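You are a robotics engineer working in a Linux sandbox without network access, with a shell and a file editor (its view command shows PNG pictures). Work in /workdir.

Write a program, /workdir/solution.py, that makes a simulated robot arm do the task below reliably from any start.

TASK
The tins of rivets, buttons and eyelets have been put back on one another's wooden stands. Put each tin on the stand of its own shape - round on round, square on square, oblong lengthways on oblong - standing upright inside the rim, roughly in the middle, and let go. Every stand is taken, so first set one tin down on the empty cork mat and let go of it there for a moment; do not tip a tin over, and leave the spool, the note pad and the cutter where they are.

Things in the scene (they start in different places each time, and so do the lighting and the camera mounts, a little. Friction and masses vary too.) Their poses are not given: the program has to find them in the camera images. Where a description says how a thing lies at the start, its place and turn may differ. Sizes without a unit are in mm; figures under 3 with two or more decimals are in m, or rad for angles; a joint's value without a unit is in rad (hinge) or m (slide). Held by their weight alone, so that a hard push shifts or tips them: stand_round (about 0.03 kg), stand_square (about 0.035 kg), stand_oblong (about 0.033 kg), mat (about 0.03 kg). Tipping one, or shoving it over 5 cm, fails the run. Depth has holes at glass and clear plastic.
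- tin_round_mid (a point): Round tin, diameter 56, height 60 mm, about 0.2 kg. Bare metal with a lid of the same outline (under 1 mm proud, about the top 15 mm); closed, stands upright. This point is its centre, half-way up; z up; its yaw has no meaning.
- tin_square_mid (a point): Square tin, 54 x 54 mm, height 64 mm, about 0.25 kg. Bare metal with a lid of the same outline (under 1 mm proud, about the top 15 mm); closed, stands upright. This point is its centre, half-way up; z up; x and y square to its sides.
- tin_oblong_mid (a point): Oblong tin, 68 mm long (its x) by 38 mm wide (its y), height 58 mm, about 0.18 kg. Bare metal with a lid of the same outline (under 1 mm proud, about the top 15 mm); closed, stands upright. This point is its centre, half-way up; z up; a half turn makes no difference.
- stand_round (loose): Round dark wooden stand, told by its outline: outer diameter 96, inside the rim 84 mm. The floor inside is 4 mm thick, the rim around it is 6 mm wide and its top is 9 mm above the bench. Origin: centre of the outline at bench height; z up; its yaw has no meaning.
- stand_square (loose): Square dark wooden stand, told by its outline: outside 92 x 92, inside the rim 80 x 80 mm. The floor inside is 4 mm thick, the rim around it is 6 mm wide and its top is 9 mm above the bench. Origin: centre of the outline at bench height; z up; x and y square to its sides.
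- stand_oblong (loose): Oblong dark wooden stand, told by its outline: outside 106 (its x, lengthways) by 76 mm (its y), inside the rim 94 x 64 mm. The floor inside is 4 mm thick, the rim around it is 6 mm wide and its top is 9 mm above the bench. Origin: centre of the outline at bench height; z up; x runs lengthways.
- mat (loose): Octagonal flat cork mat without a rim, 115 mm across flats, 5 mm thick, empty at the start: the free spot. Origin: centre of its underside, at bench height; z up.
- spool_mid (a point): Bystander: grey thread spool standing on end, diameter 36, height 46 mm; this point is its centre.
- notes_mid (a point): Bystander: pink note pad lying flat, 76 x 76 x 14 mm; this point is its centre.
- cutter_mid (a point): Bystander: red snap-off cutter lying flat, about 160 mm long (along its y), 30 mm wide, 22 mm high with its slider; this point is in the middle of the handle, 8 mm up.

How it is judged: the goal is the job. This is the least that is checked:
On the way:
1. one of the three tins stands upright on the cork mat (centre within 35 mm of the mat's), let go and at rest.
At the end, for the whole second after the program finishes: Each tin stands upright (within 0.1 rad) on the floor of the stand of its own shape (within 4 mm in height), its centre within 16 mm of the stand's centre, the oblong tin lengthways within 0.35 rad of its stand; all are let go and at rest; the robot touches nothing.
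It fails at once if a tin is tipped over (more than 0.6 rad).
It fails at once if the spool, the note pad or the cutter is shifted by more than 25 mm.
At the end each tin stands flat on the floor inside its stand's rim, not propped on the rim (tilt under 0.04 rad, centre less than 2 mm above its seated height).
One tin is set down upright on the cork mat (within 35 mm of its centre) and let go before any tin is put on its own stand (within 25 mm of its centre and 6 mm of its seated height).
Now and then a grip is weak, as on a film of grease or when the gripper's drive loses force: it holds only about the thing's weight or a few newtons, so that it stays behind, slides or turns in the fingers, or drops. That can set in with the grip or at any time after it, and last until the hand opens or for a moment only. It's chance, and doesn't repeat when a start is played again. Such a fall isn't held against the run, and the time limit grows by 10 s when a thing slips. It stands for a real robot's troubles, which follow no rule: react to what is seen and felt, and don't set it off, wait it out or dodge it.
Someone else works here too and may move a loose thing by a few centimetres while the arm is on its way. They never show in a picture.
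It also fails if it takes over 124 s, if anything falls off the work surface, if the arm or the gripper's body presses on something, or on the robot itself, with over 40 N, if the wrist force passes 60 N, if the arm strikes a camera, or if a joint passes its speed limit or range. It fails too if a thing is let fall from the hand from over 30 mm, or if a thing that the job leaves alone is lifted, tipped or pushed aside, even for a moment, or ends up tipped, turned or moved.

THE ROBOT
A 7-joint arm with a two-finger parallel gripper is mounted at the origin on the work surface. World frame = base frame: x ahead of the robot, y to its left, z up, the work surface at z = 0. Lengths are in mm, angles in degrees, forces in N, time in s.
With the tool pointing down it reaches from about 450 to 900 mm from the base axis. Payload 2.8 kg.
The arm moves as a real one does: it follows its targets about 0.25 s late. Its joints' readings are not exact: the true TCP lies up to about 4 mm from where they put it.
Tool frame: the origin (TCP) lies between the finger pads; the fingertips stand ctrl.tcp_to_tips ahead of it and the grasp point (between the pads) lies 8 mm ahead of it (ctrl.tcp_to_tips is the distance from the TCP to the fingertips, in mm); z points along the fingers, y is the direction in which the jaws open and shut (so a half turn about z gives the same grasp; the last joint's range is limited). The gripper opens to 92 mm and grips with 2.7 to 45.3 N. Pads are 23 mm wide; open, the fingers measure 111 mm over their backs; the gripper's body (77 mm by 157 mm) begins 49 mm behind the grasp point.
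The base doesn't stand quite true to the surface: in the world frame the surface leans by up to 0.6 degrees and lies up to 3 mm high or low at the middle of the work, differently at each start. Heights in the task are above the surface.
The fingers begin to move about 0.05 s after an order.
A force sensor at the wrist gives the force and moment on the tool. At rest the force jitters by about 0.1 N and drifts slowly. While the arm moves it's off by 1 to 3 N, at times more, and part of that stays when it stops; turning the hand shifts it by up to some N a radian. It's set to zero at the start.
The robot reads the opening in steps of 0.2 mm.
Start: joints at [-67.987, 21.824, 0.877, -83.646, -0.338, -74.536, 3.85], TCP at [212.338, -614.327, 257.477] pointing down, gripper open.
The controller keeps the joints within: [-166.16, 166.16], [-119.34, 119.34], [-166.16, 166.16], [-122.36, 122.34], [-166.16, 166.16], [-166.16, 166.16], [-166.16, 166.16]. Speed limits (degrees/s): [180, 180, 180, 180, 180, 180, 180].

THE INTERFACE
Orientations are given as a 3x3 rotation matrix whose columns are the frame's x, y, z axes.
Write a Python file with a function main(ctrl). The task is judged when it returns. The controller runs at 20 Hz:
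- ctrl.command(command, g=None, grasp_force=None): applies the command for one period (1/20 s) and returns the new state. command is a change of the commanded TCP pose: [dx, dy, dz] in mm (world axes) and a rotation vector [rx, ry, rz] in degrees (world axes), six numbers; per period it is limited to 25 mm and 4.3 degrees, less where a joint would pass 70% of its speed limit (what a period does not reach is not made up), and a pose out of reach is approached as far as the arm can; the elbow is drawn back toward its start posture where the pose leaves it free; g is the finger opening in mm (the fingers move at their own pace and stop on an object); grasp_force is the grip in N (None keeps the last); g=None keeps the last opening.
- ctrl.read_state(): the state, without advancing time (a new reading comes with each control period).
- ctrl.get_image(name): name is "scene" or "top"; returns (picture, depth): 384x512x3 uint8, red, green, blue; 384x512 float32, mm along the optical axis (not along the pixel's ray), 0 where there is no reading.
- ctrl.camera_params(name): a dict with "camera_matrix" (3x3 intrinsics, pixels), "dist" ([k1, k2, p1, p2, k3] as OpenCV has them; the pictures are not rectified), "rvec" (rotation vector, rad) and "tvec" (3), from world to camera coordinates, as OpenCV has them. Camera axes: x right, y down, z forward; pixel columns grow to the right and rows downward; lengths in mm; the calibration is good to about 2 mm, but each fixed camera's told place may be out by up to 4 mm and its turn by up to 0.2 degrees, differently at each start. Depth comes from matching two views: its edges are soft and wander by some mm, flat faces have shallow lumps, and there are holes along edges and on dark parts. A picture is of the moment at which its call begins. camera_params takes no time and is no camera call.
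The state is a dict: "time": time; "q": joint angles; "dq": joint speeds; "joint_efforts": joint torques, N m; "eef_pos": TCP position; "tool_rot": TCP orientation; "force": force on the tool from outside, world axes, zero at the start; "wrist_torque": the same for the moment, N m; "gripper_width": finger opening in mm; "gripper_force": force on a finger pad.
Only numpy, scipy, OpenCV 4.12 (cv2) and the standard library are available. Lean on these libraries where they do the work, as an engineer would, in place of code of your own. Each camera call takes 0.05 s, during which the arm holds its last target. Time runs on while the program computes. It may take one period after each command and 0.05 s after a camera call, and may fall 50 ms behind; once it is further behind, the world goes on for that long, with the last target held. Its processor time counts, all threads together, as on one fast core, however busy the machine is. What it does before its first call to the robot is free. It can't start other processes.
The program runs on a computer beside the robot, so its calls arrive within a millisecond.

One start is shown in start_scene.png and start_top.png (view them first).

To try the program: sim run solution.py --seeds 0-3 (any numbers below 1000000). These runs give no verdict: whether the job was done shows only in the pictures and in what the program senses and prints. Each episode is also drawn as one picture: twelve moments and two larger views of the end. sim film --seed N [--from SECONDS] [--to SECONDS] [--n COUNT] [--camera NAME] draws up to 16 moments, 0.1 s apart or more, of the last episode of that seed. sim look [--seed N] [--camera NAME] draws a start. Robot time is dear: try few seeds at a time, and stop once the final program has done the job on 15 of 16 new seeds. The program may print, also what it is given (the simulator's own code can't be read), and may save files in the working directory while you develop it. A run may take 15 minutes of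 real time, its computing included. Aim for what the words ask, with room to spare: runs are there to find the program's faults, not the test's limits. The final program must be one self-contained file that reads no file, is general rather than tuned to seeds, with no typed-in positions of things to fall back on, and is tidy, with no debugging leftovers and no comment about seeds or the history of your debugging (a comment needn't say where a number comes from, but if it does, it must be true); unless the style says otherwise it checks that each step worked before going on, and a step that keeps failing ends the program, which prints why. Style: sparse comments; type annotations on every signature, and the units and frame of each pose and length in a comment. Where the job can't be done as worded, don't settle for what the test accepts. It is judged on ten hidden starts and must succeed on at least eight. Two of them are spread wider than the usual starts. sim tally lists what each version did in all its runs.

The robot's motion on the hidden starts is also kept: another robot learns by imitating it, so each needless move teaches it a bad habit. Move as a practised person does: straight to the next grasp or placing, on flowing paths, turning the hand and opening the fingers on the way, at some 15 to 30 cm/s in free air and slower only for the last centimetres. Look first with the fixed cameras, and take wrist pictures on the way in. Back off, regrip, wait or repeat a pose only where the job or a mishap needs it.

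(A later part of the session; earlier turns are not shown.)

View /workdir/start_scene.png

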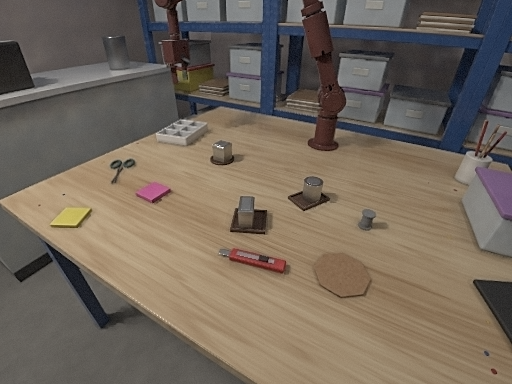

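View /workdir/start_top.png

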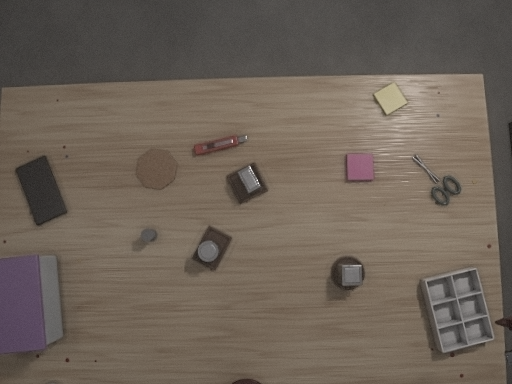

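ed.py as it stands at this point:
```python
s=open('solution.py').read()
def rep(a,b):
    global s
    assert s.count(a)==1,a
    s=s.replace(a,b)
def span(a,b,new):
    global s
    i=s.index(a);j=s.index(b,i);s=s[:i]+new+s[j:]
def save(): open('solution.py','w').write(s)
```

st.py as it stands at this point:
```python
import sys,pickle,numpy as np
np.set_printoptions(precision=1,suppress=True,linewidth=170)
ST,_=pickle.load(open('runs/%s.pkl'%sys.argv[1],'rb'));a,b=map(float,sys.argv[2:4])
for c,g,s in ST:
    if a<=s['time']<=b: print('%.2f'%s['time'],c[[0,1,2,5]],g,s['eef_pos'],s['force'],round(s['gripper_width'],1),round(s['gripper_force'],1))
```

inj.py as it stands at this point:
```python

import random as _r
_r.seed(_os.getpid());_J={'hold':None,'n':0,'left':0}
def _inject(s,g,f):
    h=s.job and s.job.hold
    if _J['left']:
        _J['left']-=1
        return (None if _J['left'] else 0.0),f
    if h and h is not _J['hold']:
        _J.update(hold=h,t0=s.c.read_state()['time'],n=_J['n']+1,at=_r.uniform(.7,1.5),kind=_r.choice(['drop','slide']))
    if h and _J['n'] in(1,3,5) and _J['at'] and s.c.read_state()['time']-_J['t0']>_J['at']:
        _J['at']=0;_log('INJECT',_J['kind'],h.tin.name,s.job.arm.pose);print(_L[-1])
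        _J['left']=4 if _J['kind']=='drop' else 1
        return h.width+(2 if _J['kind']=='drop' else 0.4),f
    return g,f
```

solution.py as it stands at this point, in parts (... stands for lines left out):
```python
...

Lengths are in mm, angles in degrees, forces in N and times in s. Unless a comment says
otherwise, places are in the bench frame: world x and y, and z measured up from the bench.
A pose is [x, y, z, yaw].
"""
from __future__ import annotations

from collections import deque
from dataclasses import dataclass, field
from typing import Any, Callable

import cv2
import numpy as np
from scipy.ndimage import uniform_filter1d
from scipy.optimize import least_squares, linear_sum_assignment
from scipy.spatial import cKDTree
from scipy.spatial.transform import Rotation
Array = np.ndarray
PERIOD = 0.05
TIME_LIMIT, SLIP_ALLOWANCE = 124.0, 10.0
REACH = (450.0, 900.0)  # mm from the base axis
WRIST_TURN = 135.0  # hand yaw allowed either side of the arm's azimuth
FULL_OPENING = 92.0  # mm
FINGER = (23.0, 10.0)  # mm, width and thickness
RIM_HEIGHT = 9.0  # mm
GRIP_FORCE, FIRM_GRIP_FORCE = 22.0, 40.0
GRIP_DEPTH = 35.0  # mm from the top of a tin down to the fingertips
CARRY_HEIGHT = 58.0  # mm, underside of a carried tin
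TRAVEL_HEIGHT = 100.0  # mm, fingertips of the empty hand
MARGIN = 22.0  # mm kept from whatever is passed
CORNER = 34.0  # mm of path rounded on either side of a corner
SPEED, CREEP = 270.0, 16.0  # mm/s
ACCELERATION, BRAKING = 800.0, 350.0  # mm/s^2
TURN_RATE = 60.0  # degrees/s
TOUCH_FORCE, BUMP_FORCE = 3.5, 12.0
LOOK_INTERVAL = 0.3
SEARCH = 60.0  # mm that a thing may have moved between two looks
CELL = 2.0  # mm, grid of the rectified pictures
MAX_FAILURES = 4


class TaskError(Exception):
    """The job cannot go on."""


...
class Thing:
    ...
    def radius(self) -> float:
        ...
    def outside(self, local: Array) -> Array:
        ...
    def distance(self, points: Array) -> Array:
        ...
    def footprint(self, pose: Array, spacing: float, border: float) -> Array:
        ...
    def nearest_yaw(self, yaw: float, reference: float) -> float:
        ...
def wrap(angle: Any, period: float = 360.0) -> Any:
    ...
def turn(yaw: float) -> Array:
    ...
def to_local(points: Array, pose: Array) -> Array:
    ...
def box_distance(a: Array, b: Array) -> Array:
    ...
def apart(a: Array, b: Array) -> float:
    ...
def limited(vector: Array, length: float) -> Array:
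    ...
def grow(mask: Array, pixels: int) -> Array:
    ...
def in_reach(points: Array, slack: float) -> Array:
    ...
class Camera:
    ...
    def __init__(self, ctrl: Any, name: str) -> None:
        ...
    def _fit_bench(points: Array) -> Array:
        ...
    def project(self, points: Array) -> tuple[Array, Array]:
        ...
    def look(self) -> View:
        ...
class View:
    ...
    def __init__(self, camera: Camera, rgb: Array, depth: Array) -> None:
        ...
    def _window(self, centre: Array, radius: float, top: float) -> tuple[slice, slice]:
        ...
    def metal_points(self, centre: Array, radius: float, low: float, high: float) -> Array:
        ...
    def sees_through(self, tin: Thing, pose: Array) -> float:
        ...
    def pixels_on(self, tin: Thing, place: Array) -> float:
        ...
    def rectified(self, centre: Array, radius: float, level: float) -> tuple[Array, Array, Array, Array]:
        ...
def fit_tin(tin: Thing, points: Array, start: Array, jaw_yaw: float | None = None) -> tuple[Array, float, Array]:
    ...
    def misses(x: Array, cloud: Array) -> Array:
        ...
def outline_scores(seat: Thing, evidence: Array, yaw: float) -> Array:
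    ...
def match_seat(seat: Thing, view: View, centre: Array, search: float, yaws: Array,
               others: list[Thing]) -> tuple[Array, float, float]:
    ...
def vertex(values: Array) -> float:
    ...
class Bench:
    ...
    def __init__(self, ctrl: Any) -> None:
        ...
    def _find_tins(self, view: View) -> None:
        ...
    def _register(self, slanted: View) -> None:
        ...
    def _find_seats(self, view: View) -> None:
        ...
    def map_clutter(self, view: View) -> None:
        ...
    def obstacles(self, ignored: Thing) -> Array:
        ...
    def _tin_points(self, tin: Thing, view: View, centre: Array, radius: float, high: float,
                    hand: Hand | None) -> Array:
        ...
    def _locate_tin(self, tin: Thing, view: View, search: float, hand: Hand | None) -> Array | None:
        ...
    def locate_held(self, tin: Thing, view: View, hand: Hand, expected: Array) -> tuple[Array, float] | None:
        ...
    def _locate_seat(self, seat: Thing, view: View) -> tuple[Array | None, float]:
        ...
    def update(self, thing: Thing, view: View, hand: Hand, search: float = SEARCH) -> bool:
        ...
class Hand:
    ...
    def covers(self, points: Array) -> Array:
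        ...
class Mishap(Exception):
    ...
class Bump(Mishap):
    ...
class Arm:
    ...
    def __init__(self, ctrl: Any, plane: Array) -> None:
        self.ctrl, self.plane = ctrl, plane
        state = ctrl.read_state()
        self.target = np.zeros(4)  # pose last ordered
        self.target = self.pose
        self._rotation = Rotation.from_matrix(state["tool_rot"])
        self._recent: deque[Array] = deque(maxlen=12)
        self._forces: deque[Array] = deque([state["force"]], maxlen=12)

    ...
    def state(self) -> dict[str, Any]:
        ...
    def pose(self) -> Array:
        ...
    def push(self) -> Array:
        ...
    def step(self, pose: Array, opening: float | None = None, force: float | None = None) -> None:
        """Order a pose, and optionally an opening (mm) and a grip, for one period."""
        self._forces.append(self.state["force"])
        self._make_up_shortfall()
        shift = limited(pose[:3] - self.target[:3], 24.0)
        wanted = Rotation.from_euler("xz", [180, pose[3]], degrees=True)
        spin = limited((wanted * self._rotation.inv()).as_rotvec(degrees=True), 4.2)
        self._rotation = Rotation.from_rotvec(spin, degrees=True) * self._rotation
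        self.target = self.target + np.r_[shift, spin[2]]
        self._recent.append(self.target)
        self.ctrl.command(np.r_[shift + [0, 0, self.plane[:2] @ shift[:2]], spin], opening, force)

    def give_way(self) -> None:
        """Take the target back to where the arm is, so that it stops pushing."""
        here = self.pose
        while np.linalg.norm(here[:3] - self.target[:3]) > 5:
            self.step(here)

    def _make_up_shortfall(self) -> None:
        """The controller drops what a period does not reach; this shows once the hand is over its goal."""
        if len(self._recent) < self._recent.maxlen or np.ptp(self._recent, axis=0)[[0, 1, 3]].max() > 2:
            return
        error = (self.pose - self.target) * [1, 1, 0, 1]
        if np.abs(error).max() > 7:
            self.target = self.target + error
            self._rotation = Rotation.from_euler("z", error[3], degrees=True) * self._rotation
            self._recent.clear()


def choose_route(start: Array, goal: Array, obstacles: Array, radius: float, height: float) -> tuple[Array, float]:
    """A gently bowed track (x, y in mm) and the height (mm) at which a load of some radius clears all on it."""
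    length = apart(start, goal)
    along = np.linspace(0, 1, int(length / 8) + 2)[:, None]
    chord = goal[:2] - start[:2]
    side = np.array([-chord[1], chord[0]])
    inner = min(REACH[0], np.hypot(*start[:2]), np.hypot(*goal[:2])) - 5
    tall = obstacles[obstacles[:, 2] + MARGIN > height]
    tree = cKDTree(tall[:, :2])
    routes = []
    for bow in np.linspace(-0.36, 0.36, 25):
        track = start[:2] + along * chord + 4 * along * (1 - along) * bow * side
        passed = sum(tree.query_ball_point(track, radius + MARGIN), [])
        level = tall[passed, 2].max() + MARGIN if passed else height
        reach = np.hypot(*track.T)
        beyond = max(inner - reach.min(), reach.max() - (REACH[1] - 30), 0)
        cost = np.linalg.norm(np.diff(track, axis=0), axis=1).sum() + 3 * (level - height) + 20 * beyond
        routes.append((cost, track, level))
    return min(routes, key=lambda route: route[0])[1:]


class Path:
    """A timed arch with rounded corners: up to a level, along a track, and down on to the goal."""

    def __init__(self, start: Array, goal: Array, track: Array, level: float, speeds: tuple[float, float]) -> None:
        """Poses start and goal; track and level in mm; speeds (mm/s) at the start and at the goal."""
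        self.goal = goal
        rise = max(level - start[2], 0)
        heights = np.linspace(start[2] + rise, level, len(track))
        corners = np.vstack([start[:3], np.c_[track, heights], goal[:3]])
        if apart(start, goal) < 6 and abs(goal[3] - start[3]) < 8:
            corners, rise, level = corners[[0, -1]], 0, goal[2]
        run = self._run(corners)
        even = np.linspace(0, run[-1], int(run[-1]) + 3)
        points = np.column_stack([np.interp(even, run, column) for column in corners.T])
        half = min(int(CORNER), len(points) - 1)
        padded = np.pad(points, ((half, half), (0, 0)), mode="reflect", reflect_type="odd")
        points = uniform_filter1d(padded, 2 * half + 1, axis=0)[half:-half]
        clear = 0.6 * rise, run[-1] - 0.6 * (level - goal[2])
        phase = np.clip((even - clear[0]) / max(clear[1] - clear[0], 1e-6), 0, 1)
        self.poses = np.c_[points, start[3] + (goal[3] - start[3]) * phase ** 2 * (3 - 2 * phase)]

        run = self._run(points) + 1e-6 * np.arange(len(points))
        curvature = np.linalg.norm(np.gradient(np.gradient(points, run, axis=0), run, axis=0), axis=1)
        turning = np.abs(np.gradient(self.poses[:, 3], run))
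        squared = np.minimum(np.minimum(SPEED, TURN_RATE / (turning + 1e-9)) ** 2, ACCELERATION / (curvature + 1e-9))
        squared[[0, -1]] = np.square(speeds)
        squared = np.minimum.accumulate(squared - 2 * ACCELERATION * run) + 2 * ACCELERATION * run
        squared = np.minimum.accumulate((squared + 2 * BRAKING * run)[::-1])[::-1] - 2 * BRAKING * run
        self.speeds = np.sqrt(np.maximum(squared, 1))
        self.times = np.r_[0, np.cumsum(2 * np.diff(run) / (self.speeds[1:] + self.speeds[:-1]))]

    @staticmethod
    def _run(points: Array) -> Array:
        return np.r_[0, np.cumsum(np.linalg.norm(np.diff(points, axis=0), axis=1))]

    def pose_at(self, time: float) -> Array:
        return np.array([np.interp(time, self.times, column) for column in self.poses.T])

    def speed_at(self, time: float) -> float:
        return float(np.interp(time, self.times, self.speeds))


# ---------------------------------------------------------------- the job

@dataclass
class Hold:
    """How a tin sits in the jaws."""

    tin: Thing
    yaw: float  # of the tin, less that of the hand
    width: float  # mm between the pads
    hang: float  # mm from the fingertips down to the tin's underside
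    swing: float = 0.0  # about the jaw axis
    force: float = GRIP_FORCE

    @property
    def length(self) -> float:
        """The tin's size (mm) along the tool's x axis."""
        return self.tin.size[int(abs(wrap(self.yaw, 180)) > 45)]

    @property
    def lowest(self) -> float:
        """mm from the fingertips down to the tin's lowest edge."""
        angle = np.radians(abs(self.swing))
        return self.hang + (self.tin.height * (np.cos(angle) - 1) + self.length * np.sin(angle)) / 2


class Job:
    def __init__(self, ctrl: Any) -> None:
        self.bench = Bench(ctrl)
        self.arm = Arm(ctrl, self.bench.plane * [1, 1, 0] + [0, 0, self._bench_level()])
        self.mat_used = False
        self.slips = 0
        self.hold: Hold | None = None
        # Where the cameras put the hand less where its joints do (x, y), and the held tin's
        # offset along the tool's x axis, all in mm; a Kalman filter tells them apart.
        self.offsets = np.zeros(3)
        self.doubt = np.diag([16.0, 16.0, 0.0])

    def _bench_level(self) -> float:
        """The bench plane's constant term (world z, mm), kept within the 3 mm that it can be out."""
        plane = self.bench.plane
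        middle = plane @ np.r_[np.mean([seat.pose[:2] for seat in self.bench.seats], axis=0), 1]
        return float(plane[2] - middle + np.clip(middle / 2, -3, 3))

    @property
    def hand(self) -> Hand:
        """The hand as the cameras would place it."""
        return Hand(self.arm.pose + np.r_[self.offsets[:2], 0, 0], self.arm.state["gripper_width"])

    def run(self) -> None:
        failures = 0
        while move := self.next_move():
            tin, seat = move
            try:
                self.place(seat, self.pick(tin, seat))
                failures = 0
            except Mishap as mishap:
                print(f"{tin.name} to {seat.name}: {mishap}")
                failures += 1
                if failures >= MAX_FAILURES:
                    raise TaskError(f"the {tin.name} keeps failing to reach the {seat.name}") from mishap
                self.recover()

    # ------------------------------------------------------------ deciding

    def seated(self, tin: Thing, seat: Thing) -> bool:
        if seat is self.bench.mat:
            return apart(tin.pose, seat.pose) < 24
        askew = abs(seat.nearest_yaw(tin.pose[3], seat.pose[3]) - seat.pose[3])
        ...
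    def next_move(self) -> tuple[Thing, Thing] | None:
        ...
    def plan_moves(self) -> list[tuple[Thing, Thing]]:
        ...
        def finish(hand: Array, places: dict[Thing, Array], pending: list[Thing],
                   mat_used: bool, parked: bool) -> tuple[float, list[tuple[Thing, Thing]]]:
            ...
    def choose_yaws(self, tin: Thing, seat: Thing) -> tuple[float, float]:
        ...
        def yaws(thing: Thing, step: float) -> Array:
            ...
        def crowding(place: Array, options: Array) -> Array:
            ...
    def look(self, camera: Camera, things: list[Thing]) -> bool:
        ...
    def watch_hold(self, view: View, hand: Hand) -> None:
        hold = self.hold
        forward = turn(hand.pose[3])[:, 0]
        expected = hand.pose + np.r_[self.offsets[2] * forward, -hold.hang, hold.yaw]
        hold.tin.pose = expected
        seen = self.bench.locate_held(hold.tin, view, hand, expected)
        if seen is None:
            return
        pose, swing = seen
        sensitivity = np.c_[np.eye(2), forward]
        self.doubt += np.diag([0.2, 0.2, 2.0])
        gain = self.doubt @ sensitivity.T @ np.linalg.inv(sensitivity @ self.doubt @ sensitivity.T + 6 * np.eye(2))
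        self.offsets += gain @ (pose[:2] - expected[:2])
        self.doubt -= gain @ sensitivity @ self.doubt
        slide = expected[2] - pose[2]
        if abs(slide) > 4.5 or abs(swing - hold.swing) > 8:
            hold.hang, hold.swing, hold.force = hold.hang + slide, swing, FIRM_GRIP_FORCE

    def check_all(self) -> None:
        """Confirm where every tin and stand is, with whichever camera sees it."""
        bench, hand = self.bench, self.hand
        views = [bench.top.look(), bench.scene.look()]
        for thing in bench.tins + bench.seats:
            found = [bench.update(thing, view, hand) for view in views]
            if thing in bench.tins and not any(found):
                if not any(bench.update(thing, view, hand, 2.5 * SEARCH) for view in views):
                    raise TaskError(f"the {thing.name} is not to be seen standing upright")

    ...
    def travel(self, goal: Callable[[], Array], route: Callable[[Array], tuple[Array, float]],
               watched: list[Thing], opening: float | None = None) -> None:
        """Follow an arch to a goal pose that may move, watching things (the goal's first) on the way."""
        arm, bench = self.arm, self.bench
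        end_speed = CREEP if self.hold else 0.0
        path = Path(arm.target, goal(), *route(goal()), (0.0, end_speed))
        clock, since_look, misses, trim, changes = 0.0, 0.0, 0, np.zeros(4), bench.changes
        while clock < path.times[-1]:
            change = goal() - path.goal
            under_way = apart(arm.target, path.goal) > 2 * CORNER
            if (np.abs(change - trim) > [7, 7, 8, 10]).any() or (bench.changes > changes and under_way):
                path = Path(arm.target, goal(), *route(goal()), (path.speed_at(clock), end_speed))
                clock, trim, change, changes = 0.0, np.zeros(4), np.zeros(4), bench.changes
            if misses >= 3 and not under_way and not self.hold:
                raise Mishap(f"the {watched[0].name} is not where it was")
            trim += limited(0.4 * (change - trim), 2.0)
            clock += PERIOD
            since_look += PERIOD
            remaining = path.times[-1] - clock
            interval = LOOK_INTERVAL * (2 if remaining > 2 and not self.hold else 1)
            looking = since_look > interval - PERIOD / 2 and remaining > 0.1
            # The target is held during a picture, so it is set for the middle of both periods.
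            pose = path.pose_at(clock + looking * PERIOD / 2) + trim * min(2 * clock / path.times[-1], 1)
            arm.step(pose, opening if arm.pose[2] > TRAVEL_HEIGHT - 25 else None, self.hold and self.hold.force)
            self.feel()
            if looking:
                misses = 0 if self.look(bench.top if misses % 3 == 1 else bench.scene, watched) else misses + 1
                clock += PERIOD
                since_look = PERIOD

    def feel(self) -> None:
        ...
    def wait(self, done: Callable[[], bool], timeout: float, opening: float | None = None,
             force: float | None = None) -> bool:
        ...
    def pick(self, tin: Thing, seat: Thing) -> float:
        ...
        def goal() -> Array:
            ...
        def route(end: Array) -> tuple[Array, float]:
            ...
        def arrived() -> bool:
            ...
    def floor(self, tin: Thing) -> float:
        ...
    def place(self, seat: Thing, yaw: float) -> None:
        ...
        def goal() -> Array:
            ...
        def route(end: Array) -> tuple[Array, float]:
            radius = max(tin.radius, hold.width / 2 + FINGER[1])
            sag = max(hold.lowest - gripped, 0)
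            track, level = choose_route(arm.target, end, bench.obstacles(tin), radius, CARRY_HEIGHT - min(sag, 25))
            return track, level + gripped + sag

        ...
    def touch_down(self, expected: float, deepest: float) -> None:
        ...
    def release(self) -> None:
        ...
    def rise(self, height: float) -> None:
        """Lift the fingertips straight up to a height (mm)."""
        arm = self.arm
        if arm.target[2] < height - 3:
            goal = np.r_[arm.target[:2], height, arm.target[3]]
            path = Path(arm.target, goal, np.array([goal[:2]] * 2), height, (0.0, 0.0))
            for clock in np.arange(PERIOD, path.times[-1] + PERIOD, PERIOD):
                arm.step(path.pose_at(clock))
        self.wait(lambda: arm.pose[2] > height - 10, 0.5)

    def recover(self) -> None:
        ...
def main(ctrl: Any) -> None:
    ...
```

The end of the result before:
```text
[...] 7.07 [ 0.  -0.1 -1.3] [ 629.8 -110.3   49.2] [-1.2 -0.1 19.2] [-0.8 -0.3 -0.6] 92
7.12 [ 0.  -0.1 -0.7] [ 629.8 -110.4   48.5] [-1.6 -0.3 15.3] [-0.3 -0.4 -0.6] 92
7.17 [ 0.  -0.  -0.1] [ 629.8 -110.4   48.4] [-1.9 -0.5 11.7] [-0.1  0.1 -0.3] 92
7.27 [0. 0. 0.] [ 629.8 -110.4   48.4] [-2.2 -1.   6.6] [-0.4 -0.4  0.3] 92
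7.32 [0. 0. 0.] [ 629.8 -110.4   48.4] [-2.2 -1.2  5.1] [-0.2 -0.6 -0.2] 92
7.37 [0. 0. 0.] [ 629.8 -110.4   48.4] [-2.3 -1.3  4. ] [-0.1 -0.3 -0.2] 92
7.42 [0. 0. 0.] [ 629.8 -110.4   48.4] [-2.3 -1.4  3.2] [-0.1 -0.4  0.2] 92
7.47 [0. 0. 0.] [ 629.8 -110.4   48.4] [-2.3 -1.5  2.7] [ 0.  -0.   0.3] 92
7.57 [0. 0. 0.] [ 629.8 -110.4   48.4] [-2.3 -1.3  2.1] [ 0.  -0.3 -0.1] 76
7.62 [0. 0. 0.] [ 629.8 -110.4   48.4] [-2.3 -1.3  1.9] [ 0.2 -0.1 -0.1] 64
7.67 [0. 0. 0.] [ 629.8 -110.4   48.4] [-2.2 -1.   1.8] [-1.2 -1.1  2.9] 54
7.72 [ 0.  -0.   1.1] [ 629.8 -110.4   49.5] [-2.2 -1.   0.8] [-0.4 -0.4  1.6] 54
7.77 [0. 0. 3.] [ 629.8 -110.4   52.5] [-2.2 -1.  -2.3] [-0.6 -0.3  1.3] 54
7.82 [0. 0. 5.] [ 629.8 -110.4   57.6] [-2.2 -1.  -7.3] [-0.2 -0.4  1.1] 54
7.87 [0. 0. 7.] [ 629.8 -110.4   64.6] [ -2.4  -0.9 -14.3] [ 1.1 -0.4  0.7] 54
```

```bash
cd /workdir; awk '$1>7.5 && $1<10' runs/16212_10699.txt | grep -v -e "oblong tin" -e "round tin"| cut -c1-150; python3 - <<'E'
import pickle,numpy as np
np.set_printoptions(precision=1,suppress=True,linewidth=170)
ST,_=pickle.load(open('runs/16212_10699.pkl','rb'))
p=ST[0][2]['eef_pos'].copy()
for c,g,s in ST:
    p=p+c[:3]
    if 7.9<s['time']<10.2 or 11.9<s['time']<12.8: print('%.2f'%s['time'],c[:3],p,s['eef_pos']-p,s['force'],round(s['gripper_width']))
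E
```

```text
7.67 place ['mat', -67.71405385273576] [ 627.6 -111.4   30.8  -67.3]
8.02   held [ 623.3 -111.5   32.9  -67.4] (array([-0.8, -0.3,  1.5,  0. ]), -0.3) 0.32 1.00 [-0.8 -0.8  0.7]
8.02   see scene mat True [699.9 -35.5   0.    0. ] [0.5 0.3 0.  0. ] 0.65 0.15
8.32   held [ 635.6 -107.4   71.   -67.6] (array([-0.6, -0.3,  1.2,  0. ]), 2.1) 0.42 0.98 [-1.1 -0.8  0.8]
8.32   see scene mat True [700.4 -35.3   0.    0. ] [0.4 0.2 0.  0. ] 0.64 0.14
8.62   held [671.1 -72.5  89.9 -67.5] (array([-0.5, -0.1,  1. ,  0. ]), -0.0) 0.43 1.00 [-1.3 -0.8  0.8]
8.62   see scene mat True [700.7 -35.1   0.    0. ] [0.4 0.2 0.  0. ] 0.66 0.12
8.92   held [698.4 -39.9  73.6 -67.4] (array([-0.3, -0.1,  0.8,  0. ]), 1.0) 0.42 1.00 [-1.4 -0.8  0.8]
8.92   see scene mat True [701.  -34.9   0.    0. ] [0.2 0.1 0.  0. ] 0.49 0.05
9.62 release [] [708.1 -32.7  35.6 -67.6]
9.87   see scene square tin True [707.  -34.3   5.2 112.2] [-0.   0.1  0.4 -0.2] 0.98 0.00
9.87   see scene mat True [701.1 -34.9   0.    0. ] [0.1 0.1 0.  0. ] 0.34 0.05
9.87 placed square tin on mat [  5.9   0.6   5.2 112.2] offs [-1.5 -0.8  0.8]
7.92 [0. 0. 9.] [ 629.8 -110.4   73.6] [ -3.9  -0.6 -23.1] [ 0.3 -0.6 -2.8] 54
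7.97 [ 1.   1.1 13.3] [ 630.8 -109.3   86.9] [ -6.5  -1.4 -34.6] [-0.5 -0.7 -3.7] 54
8.07 [11.   4.9 10.4] [ 641.8 -104.4   97.3] [-18.1  -6.2 -34.3] [ 0.1 -0.1 -2.8] 54
8.12 [3.5 3.7 5. ] [ 645.3 -100.7  102.2] [-20.1 -10.  -32.2] [-0.9 -0.8 -2.1] 54
8.17 [4.5 4.8 3.6] [649.8 -95.9 105.8] [-21.5 -14.1 -28.6] [-0.2 -0.1 -1.8] 54
8.22 [5.9 6.3 2.2] [655.7 -89.6 108. ] [-23.4 -19.2 -23.8] [-0.5 -1.2 -2.7] 54
8.27 [11.4 12.2  0.7] [667.  -77.4 108.7] [-30.3 -29.2 -18.2] [-0.6 -0.6 -2.2] 54
8.37 [11.6 12.3  0.1] [678.6 -65.  108.8] [-31.5 -32.5  -7.6] [-0.5 -0.3 -1.5] 54
8.42 [6.9 7.4 0.1] [685.5 -57.6 108.9] [-32.6 -34.2  -3.8] [-0.2 -0.6 -2. ] 54
8.47 [ 6.2  6.7 -0.6] [691.8 -50.9 108.3] [-32.6 -34.5  -0.8] [-0.1 -0.6 -2.4] 54
8.52 [ 5.4  5.8 -2.1] [697.2 -45.1 106.1] [-31.6 -33.5   2.8] [ 0.1 -1.  -2.6] 54
8.57 [ 6.1  6.6 -5.9] [703.3 -38.5 100.2] [-30.9 -33.1   9.6] [ 0.1  0.  -2.1] 54
8.67 [ 4.1  4.3 -9.2] [707.3 -34.3  90.9] [-22.4 -23.6  17.9] [-0.2 -0.4 -1.9] 54
8.72 [ 1.4  1.4 -7. ] [708.7 -32.9  84. ] [-18.9 -18.1  22.9] [-0.6 -0.7 -1.7] 54
8.77 [ 0.5  0.5 -6.3] [709.2 -32.4  77.7] [-15.1 -12.5  25.8] [ 0.5  1.5 -2.2] 54
8.82 [ 0.1  0.1 -5.5] [709.3 -32.3  72.2] [-12.1  -9.2  26.8] [ 0.7  0.2 -2.5] 54
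8.87 [ 0.   0.  -6.5] [709.3 -32.3  65.7] [-9.5 -6.8 28.1] [ 0.5 -0.  -3. ] 54
8.97 [ 0.1  0.1 -4.6] [709.5 -32.2  61.1] [-6.4 -3.9 21.8] [ 0.7 -0.4 -2.5] 54
9.02 [ 0.1  0.  -2. ] [709.5 -32.2  59.2] [-5.5 -3.2 18.9] [-0.2 -0.2 -2.3] 54
9.07 [ 0.  0. -1.] [709.6 -32.1  58.2] [-4.7 -2.8 15.7] [-0.1  0.2 -2.4] 54
9.12 [ 0.   0.  -0.8] [709.6 -32.1  57.4] [-3.9 -2.5 13. ] [-0.1 -0.1 -2.3] 54
9.17 [ 0.   0.  -0.8] [709.6 -32.1  56.6] [-3.2 -2.3 11. ] [ 0.3  0.1 -2.4] 54
9.22 [ 0.   0.  -0.8] [709.6 -32.1  55.8] [-2.5 -2.1  9.6] [-0.3 -0.2 -2.8] 54
9.27 [ 0.   0.  -0.8] [709.6 -32.1  55. ] [-2.  -1.9  8.7] [ 0.1 -0.1 -2.3] 54
9.32 [ 0.   0.  -0.8] [709.6 -32.1  54.2] [-1.6 -1.7  8.1] [ 0.2 -0.1 -2.1] 54
9.37 [ 0.   0.  -0.8] [709.6 -32.1  53.4] [-1.2 -1.5  7.7] [ 0.  -0.3 -2.2] 54
9.42 [ 0.   0.  -0.8] [709.6 -32.1  52.6] [-1.  -1.3  7.4] [-0.1 -0.2 -2.4] 54
9.47 [ 0.   0.  -0.8] [709.6 -32.1  51.8] [-1.1 -1.1  6.9] [-0.1 -0.4 -2.1] 54
9.52 [ 0.   0.  -0.8] [709.6 -32.1  51. ] [-1.3 -0.9  6.5] [ 0.1 -0.5 -2.3] 54
9.57 [ 0.   0.  -0.8] [709.6 -32.1  50.2] [-1.5 -0.7  6.1] [-0.1 -0.5 -2.2] 54
9.62 [ 0.   0.  -0.8] [709.6 -32.1  49.4] [-1.5 -0.6  6.6] [-0.8 -0.3  2.2] 54
9.67 [0.  0.  5.6] [709.6 -32.1  55. ] [-1.5 -0.6  0.9] [-0.4 -0.   3.8] 54
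9.72 [0. 0. 0.] [709.6 -32.1  55. ] [-1.5 -0.6  0.9] [-0.7 -0.   4.2] 54
9.77 [0. 0. 0.] [709.6 -32.1  55. ] [-1.4 -0.5  0.2] [-0.3 -0.2  0. ] 60
9.82 [0. 0. 0.] [709.6 -32.1  55. ] [-1.3 -0.5 -0. ] [-0.2  0.1  0.1] 70
9.92 [ 0.  -0.   1.1] [709.6 -32.1  56. ] [-1.8 -0.8 -1. ] [-0.2 -0.3  0.2] 84
9.97 [0. 0. 3.] [709.6 -32.1  59.1] [-2.  -0.9 -4. ] [ 0.  -0.2  0.5] 85
10.02 [0. 0. 5.] [709.6 -32.1  64.1] [-2.5 -0.9 -9.1] [ 0.2 -0.2  0.1] 86
10.07 [0. 0. 7.] [709.6 -32.1  71.2] [ -3.1  -1.  -16.1] [ 0.3 -0.1 -0.1] 86
10.12 [0. 0. 9.] [709.6 -32.1  80.2] [ -4.1  -0.9 -24.2] [ 0.2 -0.1 -0.2] 86
10.17 [-0.6  0.  14.1] [709.  -32.1  94.3] [ -4.3  -1.  -35.5] [-0.5 -0.3 -0.7] 86
11.92 [-0.  -0.  -3.7] [430.8 -15.3  53.2] [ 1.1  0.7 29.5] [-0.5  0.6 -1.2] 92
11.97 [-0.  -0.  -3.9] [430.8 -15.3  49.2] [ 0.1  0.8 27.5] [-0.5 -0.1  0. ] 92
12.07 [ 0.  -0.1 -1.8] [430.8 -15.4  47.5] [-0.6  0.8 19.2] [ 0.1 -0.3 -0.1] 92
12.12 [ 0.  -0.  -0.5] [430.8 -15.4  47. ] [-0.4  0.7 15.8] [-0.1  0.1 -0.2] 92
12.22 [0. 0. 0.] [430.8 -15.4  47. ] [-1.   0.2  9.7] [-0.  -0.4 -0.5] 92
12.27 [0. 0. 0.] [430.8 -15.4  47. ] [-1.3 -0.   7.5] [-0.4 -0.4 -0.1] 92
12.32 [0. 0. 0.] [430.8 -15.4  47. ] [-1.6 -0.3  5.8] [-0.5 -0.3 -0.2] 92
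12.37 [0. 0. 0.] [430.8 -15.4  47. ] [-1.8 -0.5  4.6] [-0.2 -0.4 -0.3] 92
12.42 [0. 0. 0.] [430.8 -15.4  47. ] [-1.9 -0.6  3.7] [-0.3  0.   0.1] 92
12.47 [0. 0. 0.] [430.8 -15.4  47. ] [-2.  -0.8  3. ] [-0.3  0.1  0.2] 92
12.57 [0. 0. 0.] [430.8 -15.4  47. ] [-2.2 -0.9  2.2] [ 0.1 -0.1  0. ] 76
12.62 [0. 0. 0.] [430.8 -15.4  47. ] [-2.3 -1.   1.9] [ 1.1  0.4 -0.3] 64
12.67 [0. 0. 0.] [430.8 -15.4  47. ] [-3.6 -1.1  1.8] [-0.2  0.1  0.6] 56
12.72 [-0.  -0.   1.1] [430.8 -15.4  48. ] [-3.6 -1.1  0.7] [-1.3 -0.1  3.2] 56
12.77 [0. 0. 3.] [430.8 -15.4  51.1] [-3.3 -1.1 -2.3] [-0.9 -0.3  2.1] 56
```

```bash
cd /workdir; python3 - <<'E'
from ed import *
span("    def _make_up_shortfall","def choose_route",'''    def _make_up_shortfall(self) -> None:
        """The controller drops what a period does not reach; that shows once the hand rests over its goal."""
        pose = self.pose
        self._recent.append(np.r_[pose, self.target] * np.tile(SIDEWAYS, 2))
        error = (pose - self.target) * SIDEWAYS
        steady = len(self._recent) == self._recent.maxlen and np.ptp(self._recent, axis=0).max() < 1
        if steady and np.abs(error).max() > 6:
            self.target = self.target + error
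            self._rotation = Rotation.from_euler("z", error[3], degrees=True) * self._rotation
            self._recent.clear()


''')
rep("        self._recent.append(self.target)\n","")
rep("self._recent: deque[Array] = deque(maxlen=12)","self._recent: deque[Array] = deque(maxlen=5)")
rep("MAX_FAILURES = 4","MAX_FAILURES = 5\nSIDEWAYS = np.array([1, 1, 0, 1])  # the parts of a pose other than its height")
rep("GRIP_DEPTH = 35.0","GRIP_DEPTH = 31.0")
rep("CARRY_HEIGHT = 58.0  # mm, underside of a carried tin","CARRY_HEIGHT = 47.0  # mm, underside of a carried tin: low, in case it drops")
rep("SPEED, CREEP = 270.0, 16.0","SPEED, CARRY_SPEED, CREEP = 270.0, 210.0, 16.0")
rep("CORNER = 34.0  # mm of path","CORNER = 34.0  # most mm of path")
rep('''level: float, speeds: tuple[float, float]) -> None:
        """Poses start and goal; track and level in mm; speeds (mm/s) at the start and at the goal."""''','''level: float,
                 speeds: tuple[float, float, float]) -> None:
        """Poses start and goal; track and level in mm; speeds (mm/s) at the start, at most, and at the goal."""''')
rep("half = min(int(CORNER), len(points) - 1)","half = min(int(np.clip(0.56 * (level - goal[2]), 10, CORNER)), len(points) - 1)")
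rep("np.minimum(np.minimum(SPEED, TURN_RATE / (turning + 1e-9)) ** 2, ACCELERATION / (curvature + 1e-9))","np.minimum(np.minimum(speeds[1], TURN_RATE / (turning + 1e-9)) ** 2,\n                             ACCELERATION / (curvature + 1e-9))")
rep("np.square(speeds)","np.square(speeds[::2])")
rep("end_speed = CREEP if self.hold else 0.0","speeds = (CARRY_SPEED, CREEP) if self.hold else (SPEED, 0.0)")
rep("(0.0, end_speed))","(0.0, *speeds))")
rep("(path.speed_at(clock), end_speed))","(path.speed_at(clock), *speeds))")
rep("height, (0.0, 0.0))","height, (0.0, SPEED, 0.0))")
rep("CARRY_HEIGHT - min(sag, 25))","CARRY_HEIGHT - min(sag, 20))")
rep("if passed else height\n","if passed else height\n")
span("        sensitivity = np.c_","    def check_all",'''        miss, slide = pose[:2] - expected[:2], expected[2] - pose[2]
        if hold.hang + slide > hold.tin.height:
            return  # already falling; the fingers will tell
        if abs(slide) > 5 or abs(swing - hold.swing) > 8:
            hold.hang, hold.swing, hold.force = hold.hang + slide, swing, FIRM_GRIP_FORCE
            self.doubt[2, 2] += 100
        sensitivity = np.c_[np.eye(2), forward]
        self.doubt += np.diag([0.2, 0.2, 2.0])
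        gain = self.doubt @ sensitivity.T @ np.linalg.inv(sensitivity @ self.doubt @ sensitivity.T + 6 * np.eye(2))
        self.offsets += gain @ miss
        self.doubt -= gain @ sensitivity @ self.doubt

''')
span("        failures = 0\n        while move","    # ------------------------------------------------------------ deciding",'''        attempts: Counter[tuple[Thing, Thing]] = Counter()
        while move := self.next_move():
            tin, seat = move
            attempts[move] += 1
            if attempts[move] > MAX_ATTEMPTS:
                raise TaskError(f"the {tin.name} keeps failing to reach the {seat.name}")
            try:
                self.place(seat, self.pick(tin, seat))
            except Mishap as mishap:
                print(f"{tin.name} to {seat.name}: {mishap}")
                self.recover()

''')
import ed
ed.s=ed.s.replace("MAX_FAILURES","MAX_ATTEMPTS").replace("import deque","import Counter, deque")
save()
E
sed -i "s/_J\['left'\]=4 if _J\['kind'\]=='drop' else 1/_J['left']=4 if _J['kind']=='drop' else 2/; s/else 0.4)/else 0.6)/" inj.py
rm runs/*; cat solution.py dbg_tail.py inj.py > dbgi.py; sim run dbgi.py --seeds 17-20 | grep -v -e printed
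```

```text
seed 17: ran (32.57 s, 0.53 s of it while the program computed)
  peaks (forces smoothed over 0.04 s; joint_speed as a share of its limit): {'wrist_N': 18.2, 'joint_speed': 0.35}
    5.13 INJECT drop round tin [ 660.8 -168.8   81.   -71.1]
    round tin to mat: the tin slipped out of the fingers
    6.58   see scene round tin True [ 647.8 -181.6    6.1  -71.1] [-34.4 -19.7 -44.5   0. ] 0.81 0.08
    10.08 placed round tin on mat [ -2.3  -0.9   5.3 -70.8] offs [-2.5 -0.8  1.1]
    14.38 INJECT drop oblong tin [ 486.2 -213.6   61.     5.1]
    14.93 placed oblong tin on oblong stand [-4.   1.  10.7  0.3] offs [-2.9  1.1  4.8]
    21.13 placed square tin on square stand [-3.6  0.7  4.5  0.2] offs [-3.   1.5  4.7]
    24.68 INJECT slide round tin [ 656.8 -105.9   80.3    6.1]
    round tin to round stand: the tin slipped out of the fingers
    25.63   see scene round tin True [624.1 -37.    0.9   6.1] [ -4.   22.  -47.5   0. ] 1.00 0.00
    30.13 placed round tin on round stand [-3.5 -0.6  4.6 12.1] offs [-3.   1.6  2.9]
    Every tin stands on its own stand.
    final [[-3.4, -1.1, 0], [-3.7, 1.6, -1.4], [-6.1, 0.4, 0.8]]
    log 16382_28894
seed 18: ran (36.69 s, 0.74 s of it while the program computed)
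  peaks (forces smoothed over 0.04 s; joint_speed as a share of its limit): {'wrist_N': 19.77, 'joint_speed': 0.34}; upsets: ['mat was moved 35 mm at 3.0 s']
    3.25   see scene mat True [696.1 -38.2   0.    0. ] [30.5 16.4  0.   0. ] 0.65 0.15
    4.90 INJECT drop square tin [ 610.4 -129.8   83.2  -48.9]
    5.15   held [ 637.2 -101.6   84.1  -48.5] (array([-13.5,   6.7, -42.6,   0. ]), 16.3) 0.66 0.99 [-1.3 -0.4 -0.3]
    square tin to mat: the tin slipped out of the fingers
    6.05   see top square tin True [621.  -87.7   0.2 135.4] [-43.2 -15.1 -49.2   4. ] 0.09 0.00
    9.90 placed square tin on mat [ -0.9  -1.2   5.6 134.7] offs [-1.2  0.1  0.3]
    13.50 INJECT slide round tin [451.7 -54.   78.7 -44.5]
    round tin to round stand: the tin slipped out of the fingers
    14.50   see scene round tin True [ 458.9 -104.1    1.7  -44.5] [-29.5  -1.8 -46.9   0. ] 1.00 0.00
    21.45 placed oblong tin on oblong stand [-2.7 -0.8  5.  -0.1] offs [-2.5  0.5 -3.1]
    24.55 INJECT slide round tin [ 521.5 -157.    81.   -76.6]
    24.75   held [ 536.6 -172.6   78.7  -76.8] (array([ -0.6,   0.5, -19.8,   0. ]), 2.4) 0.54 1.00 [-2.3  0.6  0.1]
    round tin to round stand: the tin slipped out of the fingers
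    25.70   see scene round tin True [ 556.5 -186.6    5.6  -76.8] [ 12.8  -7.5 -42.2   0. ] 0.57 0.08
    square tin to square stand: the tin slipped out of the fingers
    29.11   see scene square tin True [688.3 -45.1   6.1 134.5] [-2.1 -8.5 -1.3 -1.3] 0.44 0.06
    34.26 placed square tin on square stand [-1.8 -2.4  4.3 89.5] offs [-1.9  0.6  2.6]
    Every tin stands on its own stand.
    final [[-0.5, -4.0, 0], [-1.5, -2.5, -0.5], [-2.9, -2.6, 1.2]]
    log 16418_28898
seed 19: ran (6.3 s, 0.35 s of it while the program computed)
  peaks (forces smoothed over 0.04 s; joint_speed as a share of its limit): {'wrist_N': 3.58, 'joint_speed': 0.38}
    4.05 INJECT slide square tin [ 480.9 -294.9   81.1 -113.8]
    4.25   held [ 504.6 -280.5   84.3 -113.7] (array([ -0.5,  -0.7, -29.5,   0. ]), 3.6) 0.97 0.99 [-2.5  1.5 -2.9]
    square tin to mat: the tin slipped out of the fingers
    Stopped: the square tin is not to be seen standing upright
    final [[202.5, 509.6, 0], [65.9, -222.8, -26.5], [-199.4, -244.8, 8.3]]
    log 16339_28895
seed 20: ran (15.87 s, 0.33 s of it while the program computed)
  peaks (forces smoothed over 0.04 s; joint_speed as a share of its limit): {'wrist_N': 23.34, 'joint_speed': 0.35}; upsets: ['mat was moved 26 mm at 1.6 s']
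    1.73   see scene mat True [ 383.5 -220.1    0.     0. ] [-22.6  16.1   0.    0. ] 0.86 0.15
    4.88 INJECT drop round tin [ 401.4 -150.4   77.6  -70.7]
    5.12   held [ 389.7 -187.9   78.2  -70.9] (array([-12.4,   0.6, -36. ,   0. ]), -15.3) 0.47 0.76 [-2.8 -0.6 -0.2]
    round tin to mat: the tin slipped out of the fingers
    6.22   see top round tin True [ 399.5 -174.9    5.3  -70.9] [ 21.   40.9 -42.9   0. ] 0.01 0.01
    9.47 placed round tin on mat [ -3.4  -0.1   4.8 -70.8] offs [-3.1 -0.5  0.2]
    13.28   held [ 581.9 -182.1   65.7   24.5] (array([-0.8, -0.8, -4.1,  0. ]), -2.3) 0.87 1.00 [-2.8 -1.4  3.3]
    13.43 INJECT slide oblong tin [ 560.6 -164.8   73.9   19.9]
    13.57   held [ 542.7 -155.9   75.6   16.2] (array([ -0.1,   1.1, -14.5,   0. ]), -3.6) 0.92 0.99 [-2.8 -1.5  2.8]
    oblong tin to oblong stand: the tin slipped out of the fingers
    Stopped: the oblong tin is not to be seen standing upright
    final [[-134.8, -394.8, 0], [-76.2, 355.8, -19.0], [85.4, -56.7, 29.2]]
    log 16354_28897
seed 17 drawn, picture: /workdir/pics/film_29_17.png
seed 18 drawn, picture: /workdir/pics/film_29_18.png
seed 19 drawn, picture: /workdir/pics/film_29_19.png
seed 20 drawn, picture: /workdir/pics/film_29_20.png
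4 run
```

View /workdir/pics/film_29_19.png

View /workdir/pics/film_29_20.png

```bash
cd /workdir; for k in 16339_28895 16354_28897; do tail -8 runs/$k.txt | cut -c1-150; echo; done; awk '$1>14 && $1<16.2' runs/16382_28894.txt | grep -e oblong -e held -e release| cut -c1-150;  tail -14 runs/16382_28894.txt; python3 st.py 16382_28894 14.2 15.2
```

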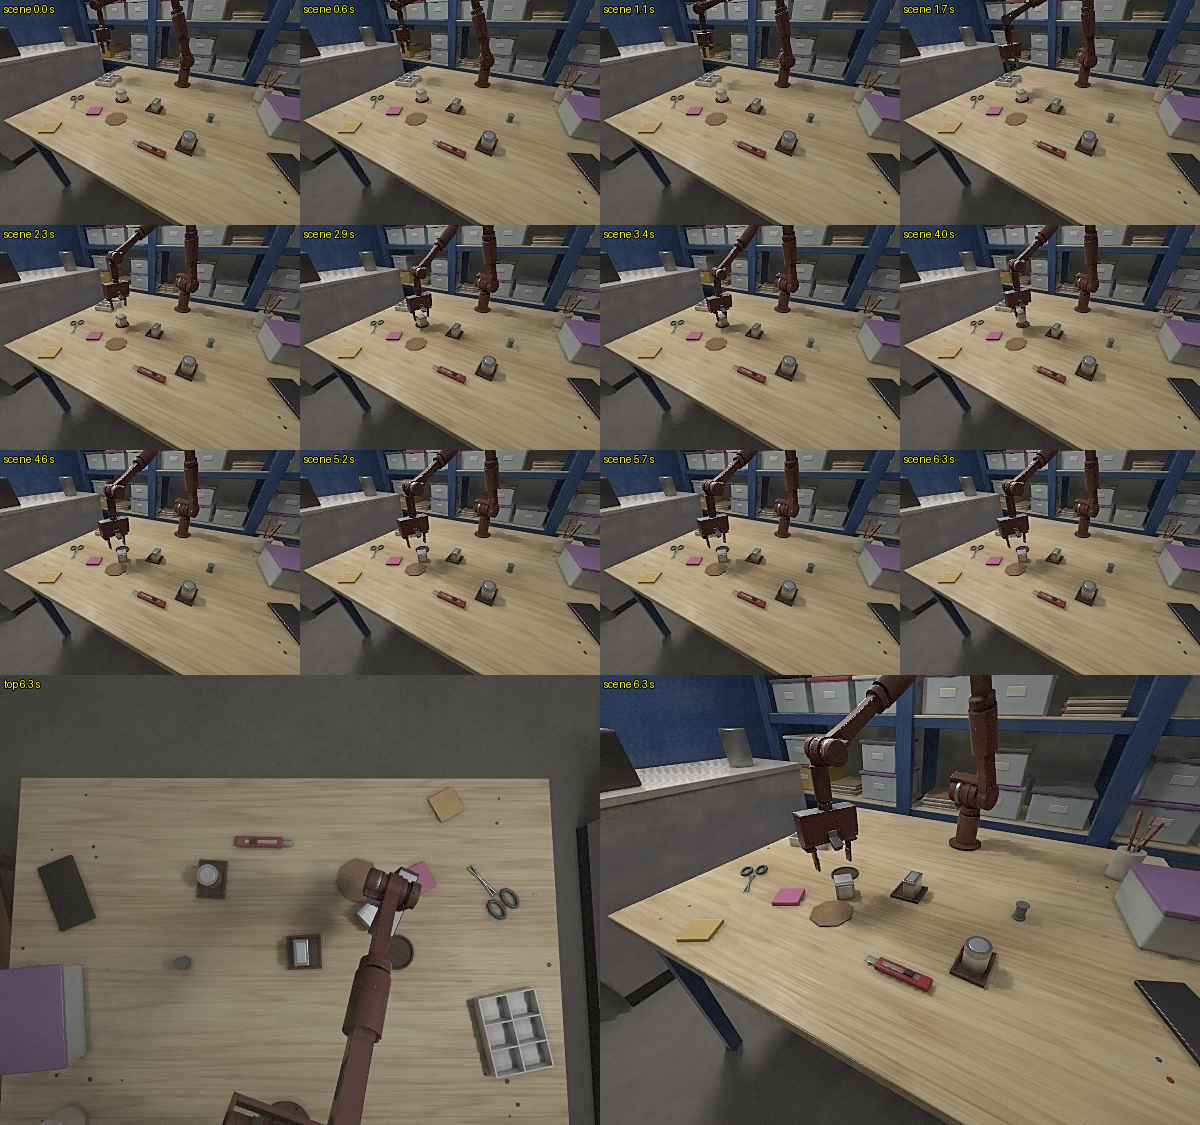

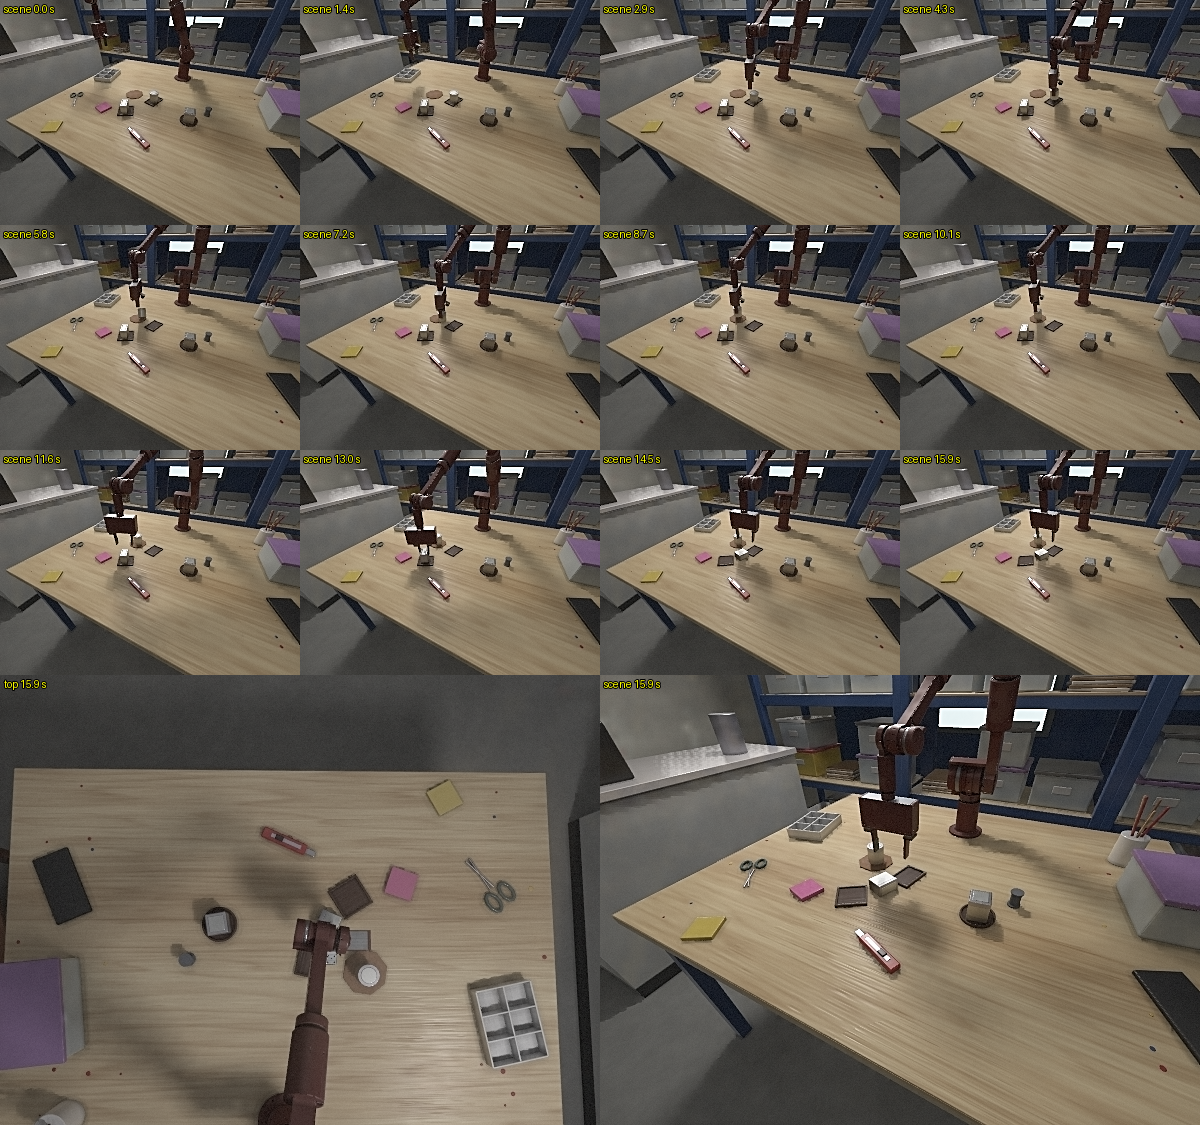

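```text
4.30 recover [] [ 526.2 -272.7   85.1 -113.8]
4.90 check_all [] [ 567.8 -249.3   96.5 -114.1]
5.00   see top round tin True [660.  207.1   5.   88.2] [-0.2  0.1  0.2  0. ] 0.90 0.00
5.00   see scene round tin True [660.  207.4   5.   88.2] [ 0.   0.3 -0.   0. ] 1.00 0.00
5.00   see top square tin False [ 523.7 -271.2   49.3  156.3] [0. 0. 0. 0.] None
5.00   see scene square tin False [ 523.7 -271.2   49.3  156.3] [0. 0. 0. 0.] None
5.00   see top square tin False [ 523.7 -271.2   49.3  156.3] [0. 0. 0. 0.] None
5.00   see scene square tin False [ 523.7 -271.2   49.3  156.3] [0. 0. 0. 0.] None

14.53   see top round tin True [ 381.6 -221.1    5.1  -70.8] [-0.3 -0.1  0.4  0. ] 0.87 0.01
14.53   see scene round tin False [ 381.6 -221.1    5.1  -70.8] [0. 0. 0. 0.] None
14.53   see top square tin True [515.5 173.2   4.6   8.9] [ 0.9 -1.5 -0.  -0.8] 0.86 0.00
14.53   see scene square tin True [515.1 173.9   4.7   9.5] [-0.4  0.7  0.1  0.6] 1.00 0.00
14.53   see top oblong tin False [ 510.4 -132.9   47.8   16.2] [0. 0. 0. 0.] None
14.53   see scene oblong tin False [ 510.4 -132.9   47.8   16.2] [0. 0. 0. 0.] None
14.53   see top oblong tin False [ 510.4 -132.9   47.8   16.2] [0. 0. 0. 0.] None
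14.53   see scene oblong tin False [ 510.4 -132.9   47.8   16.2] [0. 0. 0. 0.] None

14.03   held [ 478.1 -162.7   77.8    6.8] (array([0.1, 1.7, 1.3, 0. ]), -0.5) 0.91 1.00 [-2.8  0.4  4.3]
14.03   see scene oblong stand True [ 492.8 -217.9    0.     5.2] [ 0.7 -0.2  0.   0. ] 0.77 0.08
14.33   held [ 482.3 -207.1   69.8    5.2] (array([0.6, 1.1, 2.9, 0. ]), -2.8) 0.90 1.00 [-2.9  0.8  4.5]
14.33   see scene oblong stand True [ 493.3 -217.6    0.     5.1] [ 0.5  0.3  0.  -0.1] 0.72 0.07
14.38 INJECT drop oblong tin [ 486.2 -213.6   61.     5.1]
14.68 release [] [ 489.1 -218.4   43.5    5.1]
14.93   see scene oblong tin True [ 489.5 -216.5   10.7    5.4] [-1.5  0.4 -3.8  0.2] 1.00 0.00
14.93   see scene oblong stand True [ 493.5 -217.5    0.     5. ] [ 0.2  0.1  0.  -0.1] 0.55 0.07
14.93 placed oblong tin on oblong stand [-4.   1.  10.7  0.3] offs [-2.9  1.1  4.8]
15.58   see scene oblong tin True [ 488.8 -216.4    8.3    5.5] [-0.7  0.2 -2.4  0.2] 1.00 0.00
15.88   see scene oblong tin True [ 488.4 -216.3    6.9    6.1] [-0.4  0.1 -1.3  0.6] 1.00 0.00
16.18   see scene oblong tin True [ 487.9 -216.4    6.4    6.3] [-0.5 -0.1 -0.5  0.2] 1.00 0.00
31.13   see top round tin False [481.  180.9   4.6   6.1] [0. 0. 0. 0.] None
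31.13   see scene round tin True [481.2 180.4   4.6   6.1] [ 0.2 -0.5  0.   0. ] 1.00 0.00
31.13   see top square tin True [ 472.8 -101.6    4.7    5.1] [ 0.3  0.1  0.1 -0.1] 0.91 0.00
31.13   see scene square tin True [ 472.5 -101.3    4.7    4.9] [-0.3  0.3 -0.  -0.2] 1.00 0.00
31.13   see top oblong tin True [ 487.  -217.1    5.2    5.3] [-0.6 -0.4 -0.6 -0.9] 0.90 0.00
31.13   see scene oblong tin True [ 487.4 -216.9    5.2    6. ] [0.4 0.2 0.  0.8] 1.00 0.00
31.13   see top round stand False [484.5 181.6   0.   -6. ] [0. 0. 0. 0.] 0.21 0.04
31.13   see scene round stand True [484.6 181.6   0.   -6. ] [0.1 0.  0.  0. ] 0.57 0.11
31.13   see top square stand True [ 475.9 -102.8    0.     6.2] [-0.1 -0.   0.  -0.1] 0.51 0.23
31.18   see scene square stand True [ 476.2 -102.9    0.     6.3] [ 0.3 -0.   0.   0.1] 0.56 0.06
31.18   see top oblong stand True [ 493.3 -217.5    0.     5.3] [-0.2 -0.1  0.   0.1] 0.52 0.20
31.18   see scene oblong stand True [ 493.5 -217.3    0.     5.3] [0.2 0.2 0.  0. ] 0.54 0.06
31.18   see top mat True [ 693.3 -161.7    0.     0. ] [ 0.1 -0.   0.   0. ] 0.70 0.18
31.18   see scene mat True [ 693.3 -161.7    0.     0. ] [0. 0. 0. 0.] 0.94 0.1914.23 [ 0.1 -0.3 -5.9  0. ] None [ 484.3 -203.5   90.9] [-1.2 -0.8 -0.8] 38.0 21.9
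14.28 [ 0.  -0.  -7.2  0. ] None [ 485.2 -207.9   87.4] [-0.8 -0.4 -0.9] 38.0 21.9
14.38 [ 0.1 -0.  -5.3 -0. ] None [ 486.2 -213.6   78.6] [-0.4 -0.4 -0.9] 38.0 21.9
14.43 [ 0.  -0.  -2.4 -0. ] 40 [ 486.5 -215.2   74.3] [-0.8 -0.5 -1.1] 38.0 21.9
14.48 [ 0.  -0.  -1.5 -0. ] None [ 487.2 -216.6   70.6] [-0.2 -0.6  0.4] 39.4 0.0
14.53 [ 0.  -0.  -0.4 -0. ] None [ 488.  -217.7   67.3] [ 0.1 -1.   0.1] 39.7 0.0
14.58 [ 0.   0.  -0.8  0. ] None [ 487.9 -218.    64.4] [-0.6 -0.4  0. ] 40.0 0.0
14.63 [ 0.   0.  -0.8  0. ] 0.0 [ 488.4 -218.2   62.1] [-0.  -0.2  0.2] 40.0 0.1
14.68 [ 0.   0.  -0.8  0. ] None [ 489.1 -218.4   61. ] [-1.5 -0.5 10.5] 38.0 22.0
14.73 [0.  0.  9.9 0. ] None [ 489.3 -218.4   61. ] [-4.2  1.6 20.6] 38.0 22.1
14.78 [0. 0. 0. 0.] 70 [ 489.7 -218.7   61. ] [-3.   1.9 18.1] 38.0 22.1
14.83 [0. 0. 0. 0.] 70 [ 490.7 -219.    59.4] [ 1.1 -0.6 -1.4] 43.4 0.0
14.88 [0. 0. 0. 0.] 70 [ 490.4 -219.1   59.6] [-0.5 -0.3  0.8] 53.8 0.0
14.98 [-0.   0.   1.1  0. ] None [ 488.9 -218.9   59.5] [-0.6 -0.6  0.2] 67.9 0.0
15.03 [ 0.  0.  3. -0.] None [ 488.4 -219.    59.6] [-0.4 -0.6  0.2] 69.3 0.0
15.08 [ 0.  0.  5. -0.] None [ 488.  -219.    59.9] [ 0.1 -0.4 -0.1] 69.8 0.0
15.13 [ 0.  0.  7. -0.] None [ 487.2 -218.9   60.9] [ 0.  -0.4  0.1] 69.9 0.0
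15.18 [-0.  0.  9. -0.] None [ 486.3 -218.7   62.7] [-0.7 -0.3 -0.4] 69.9 0.0
```

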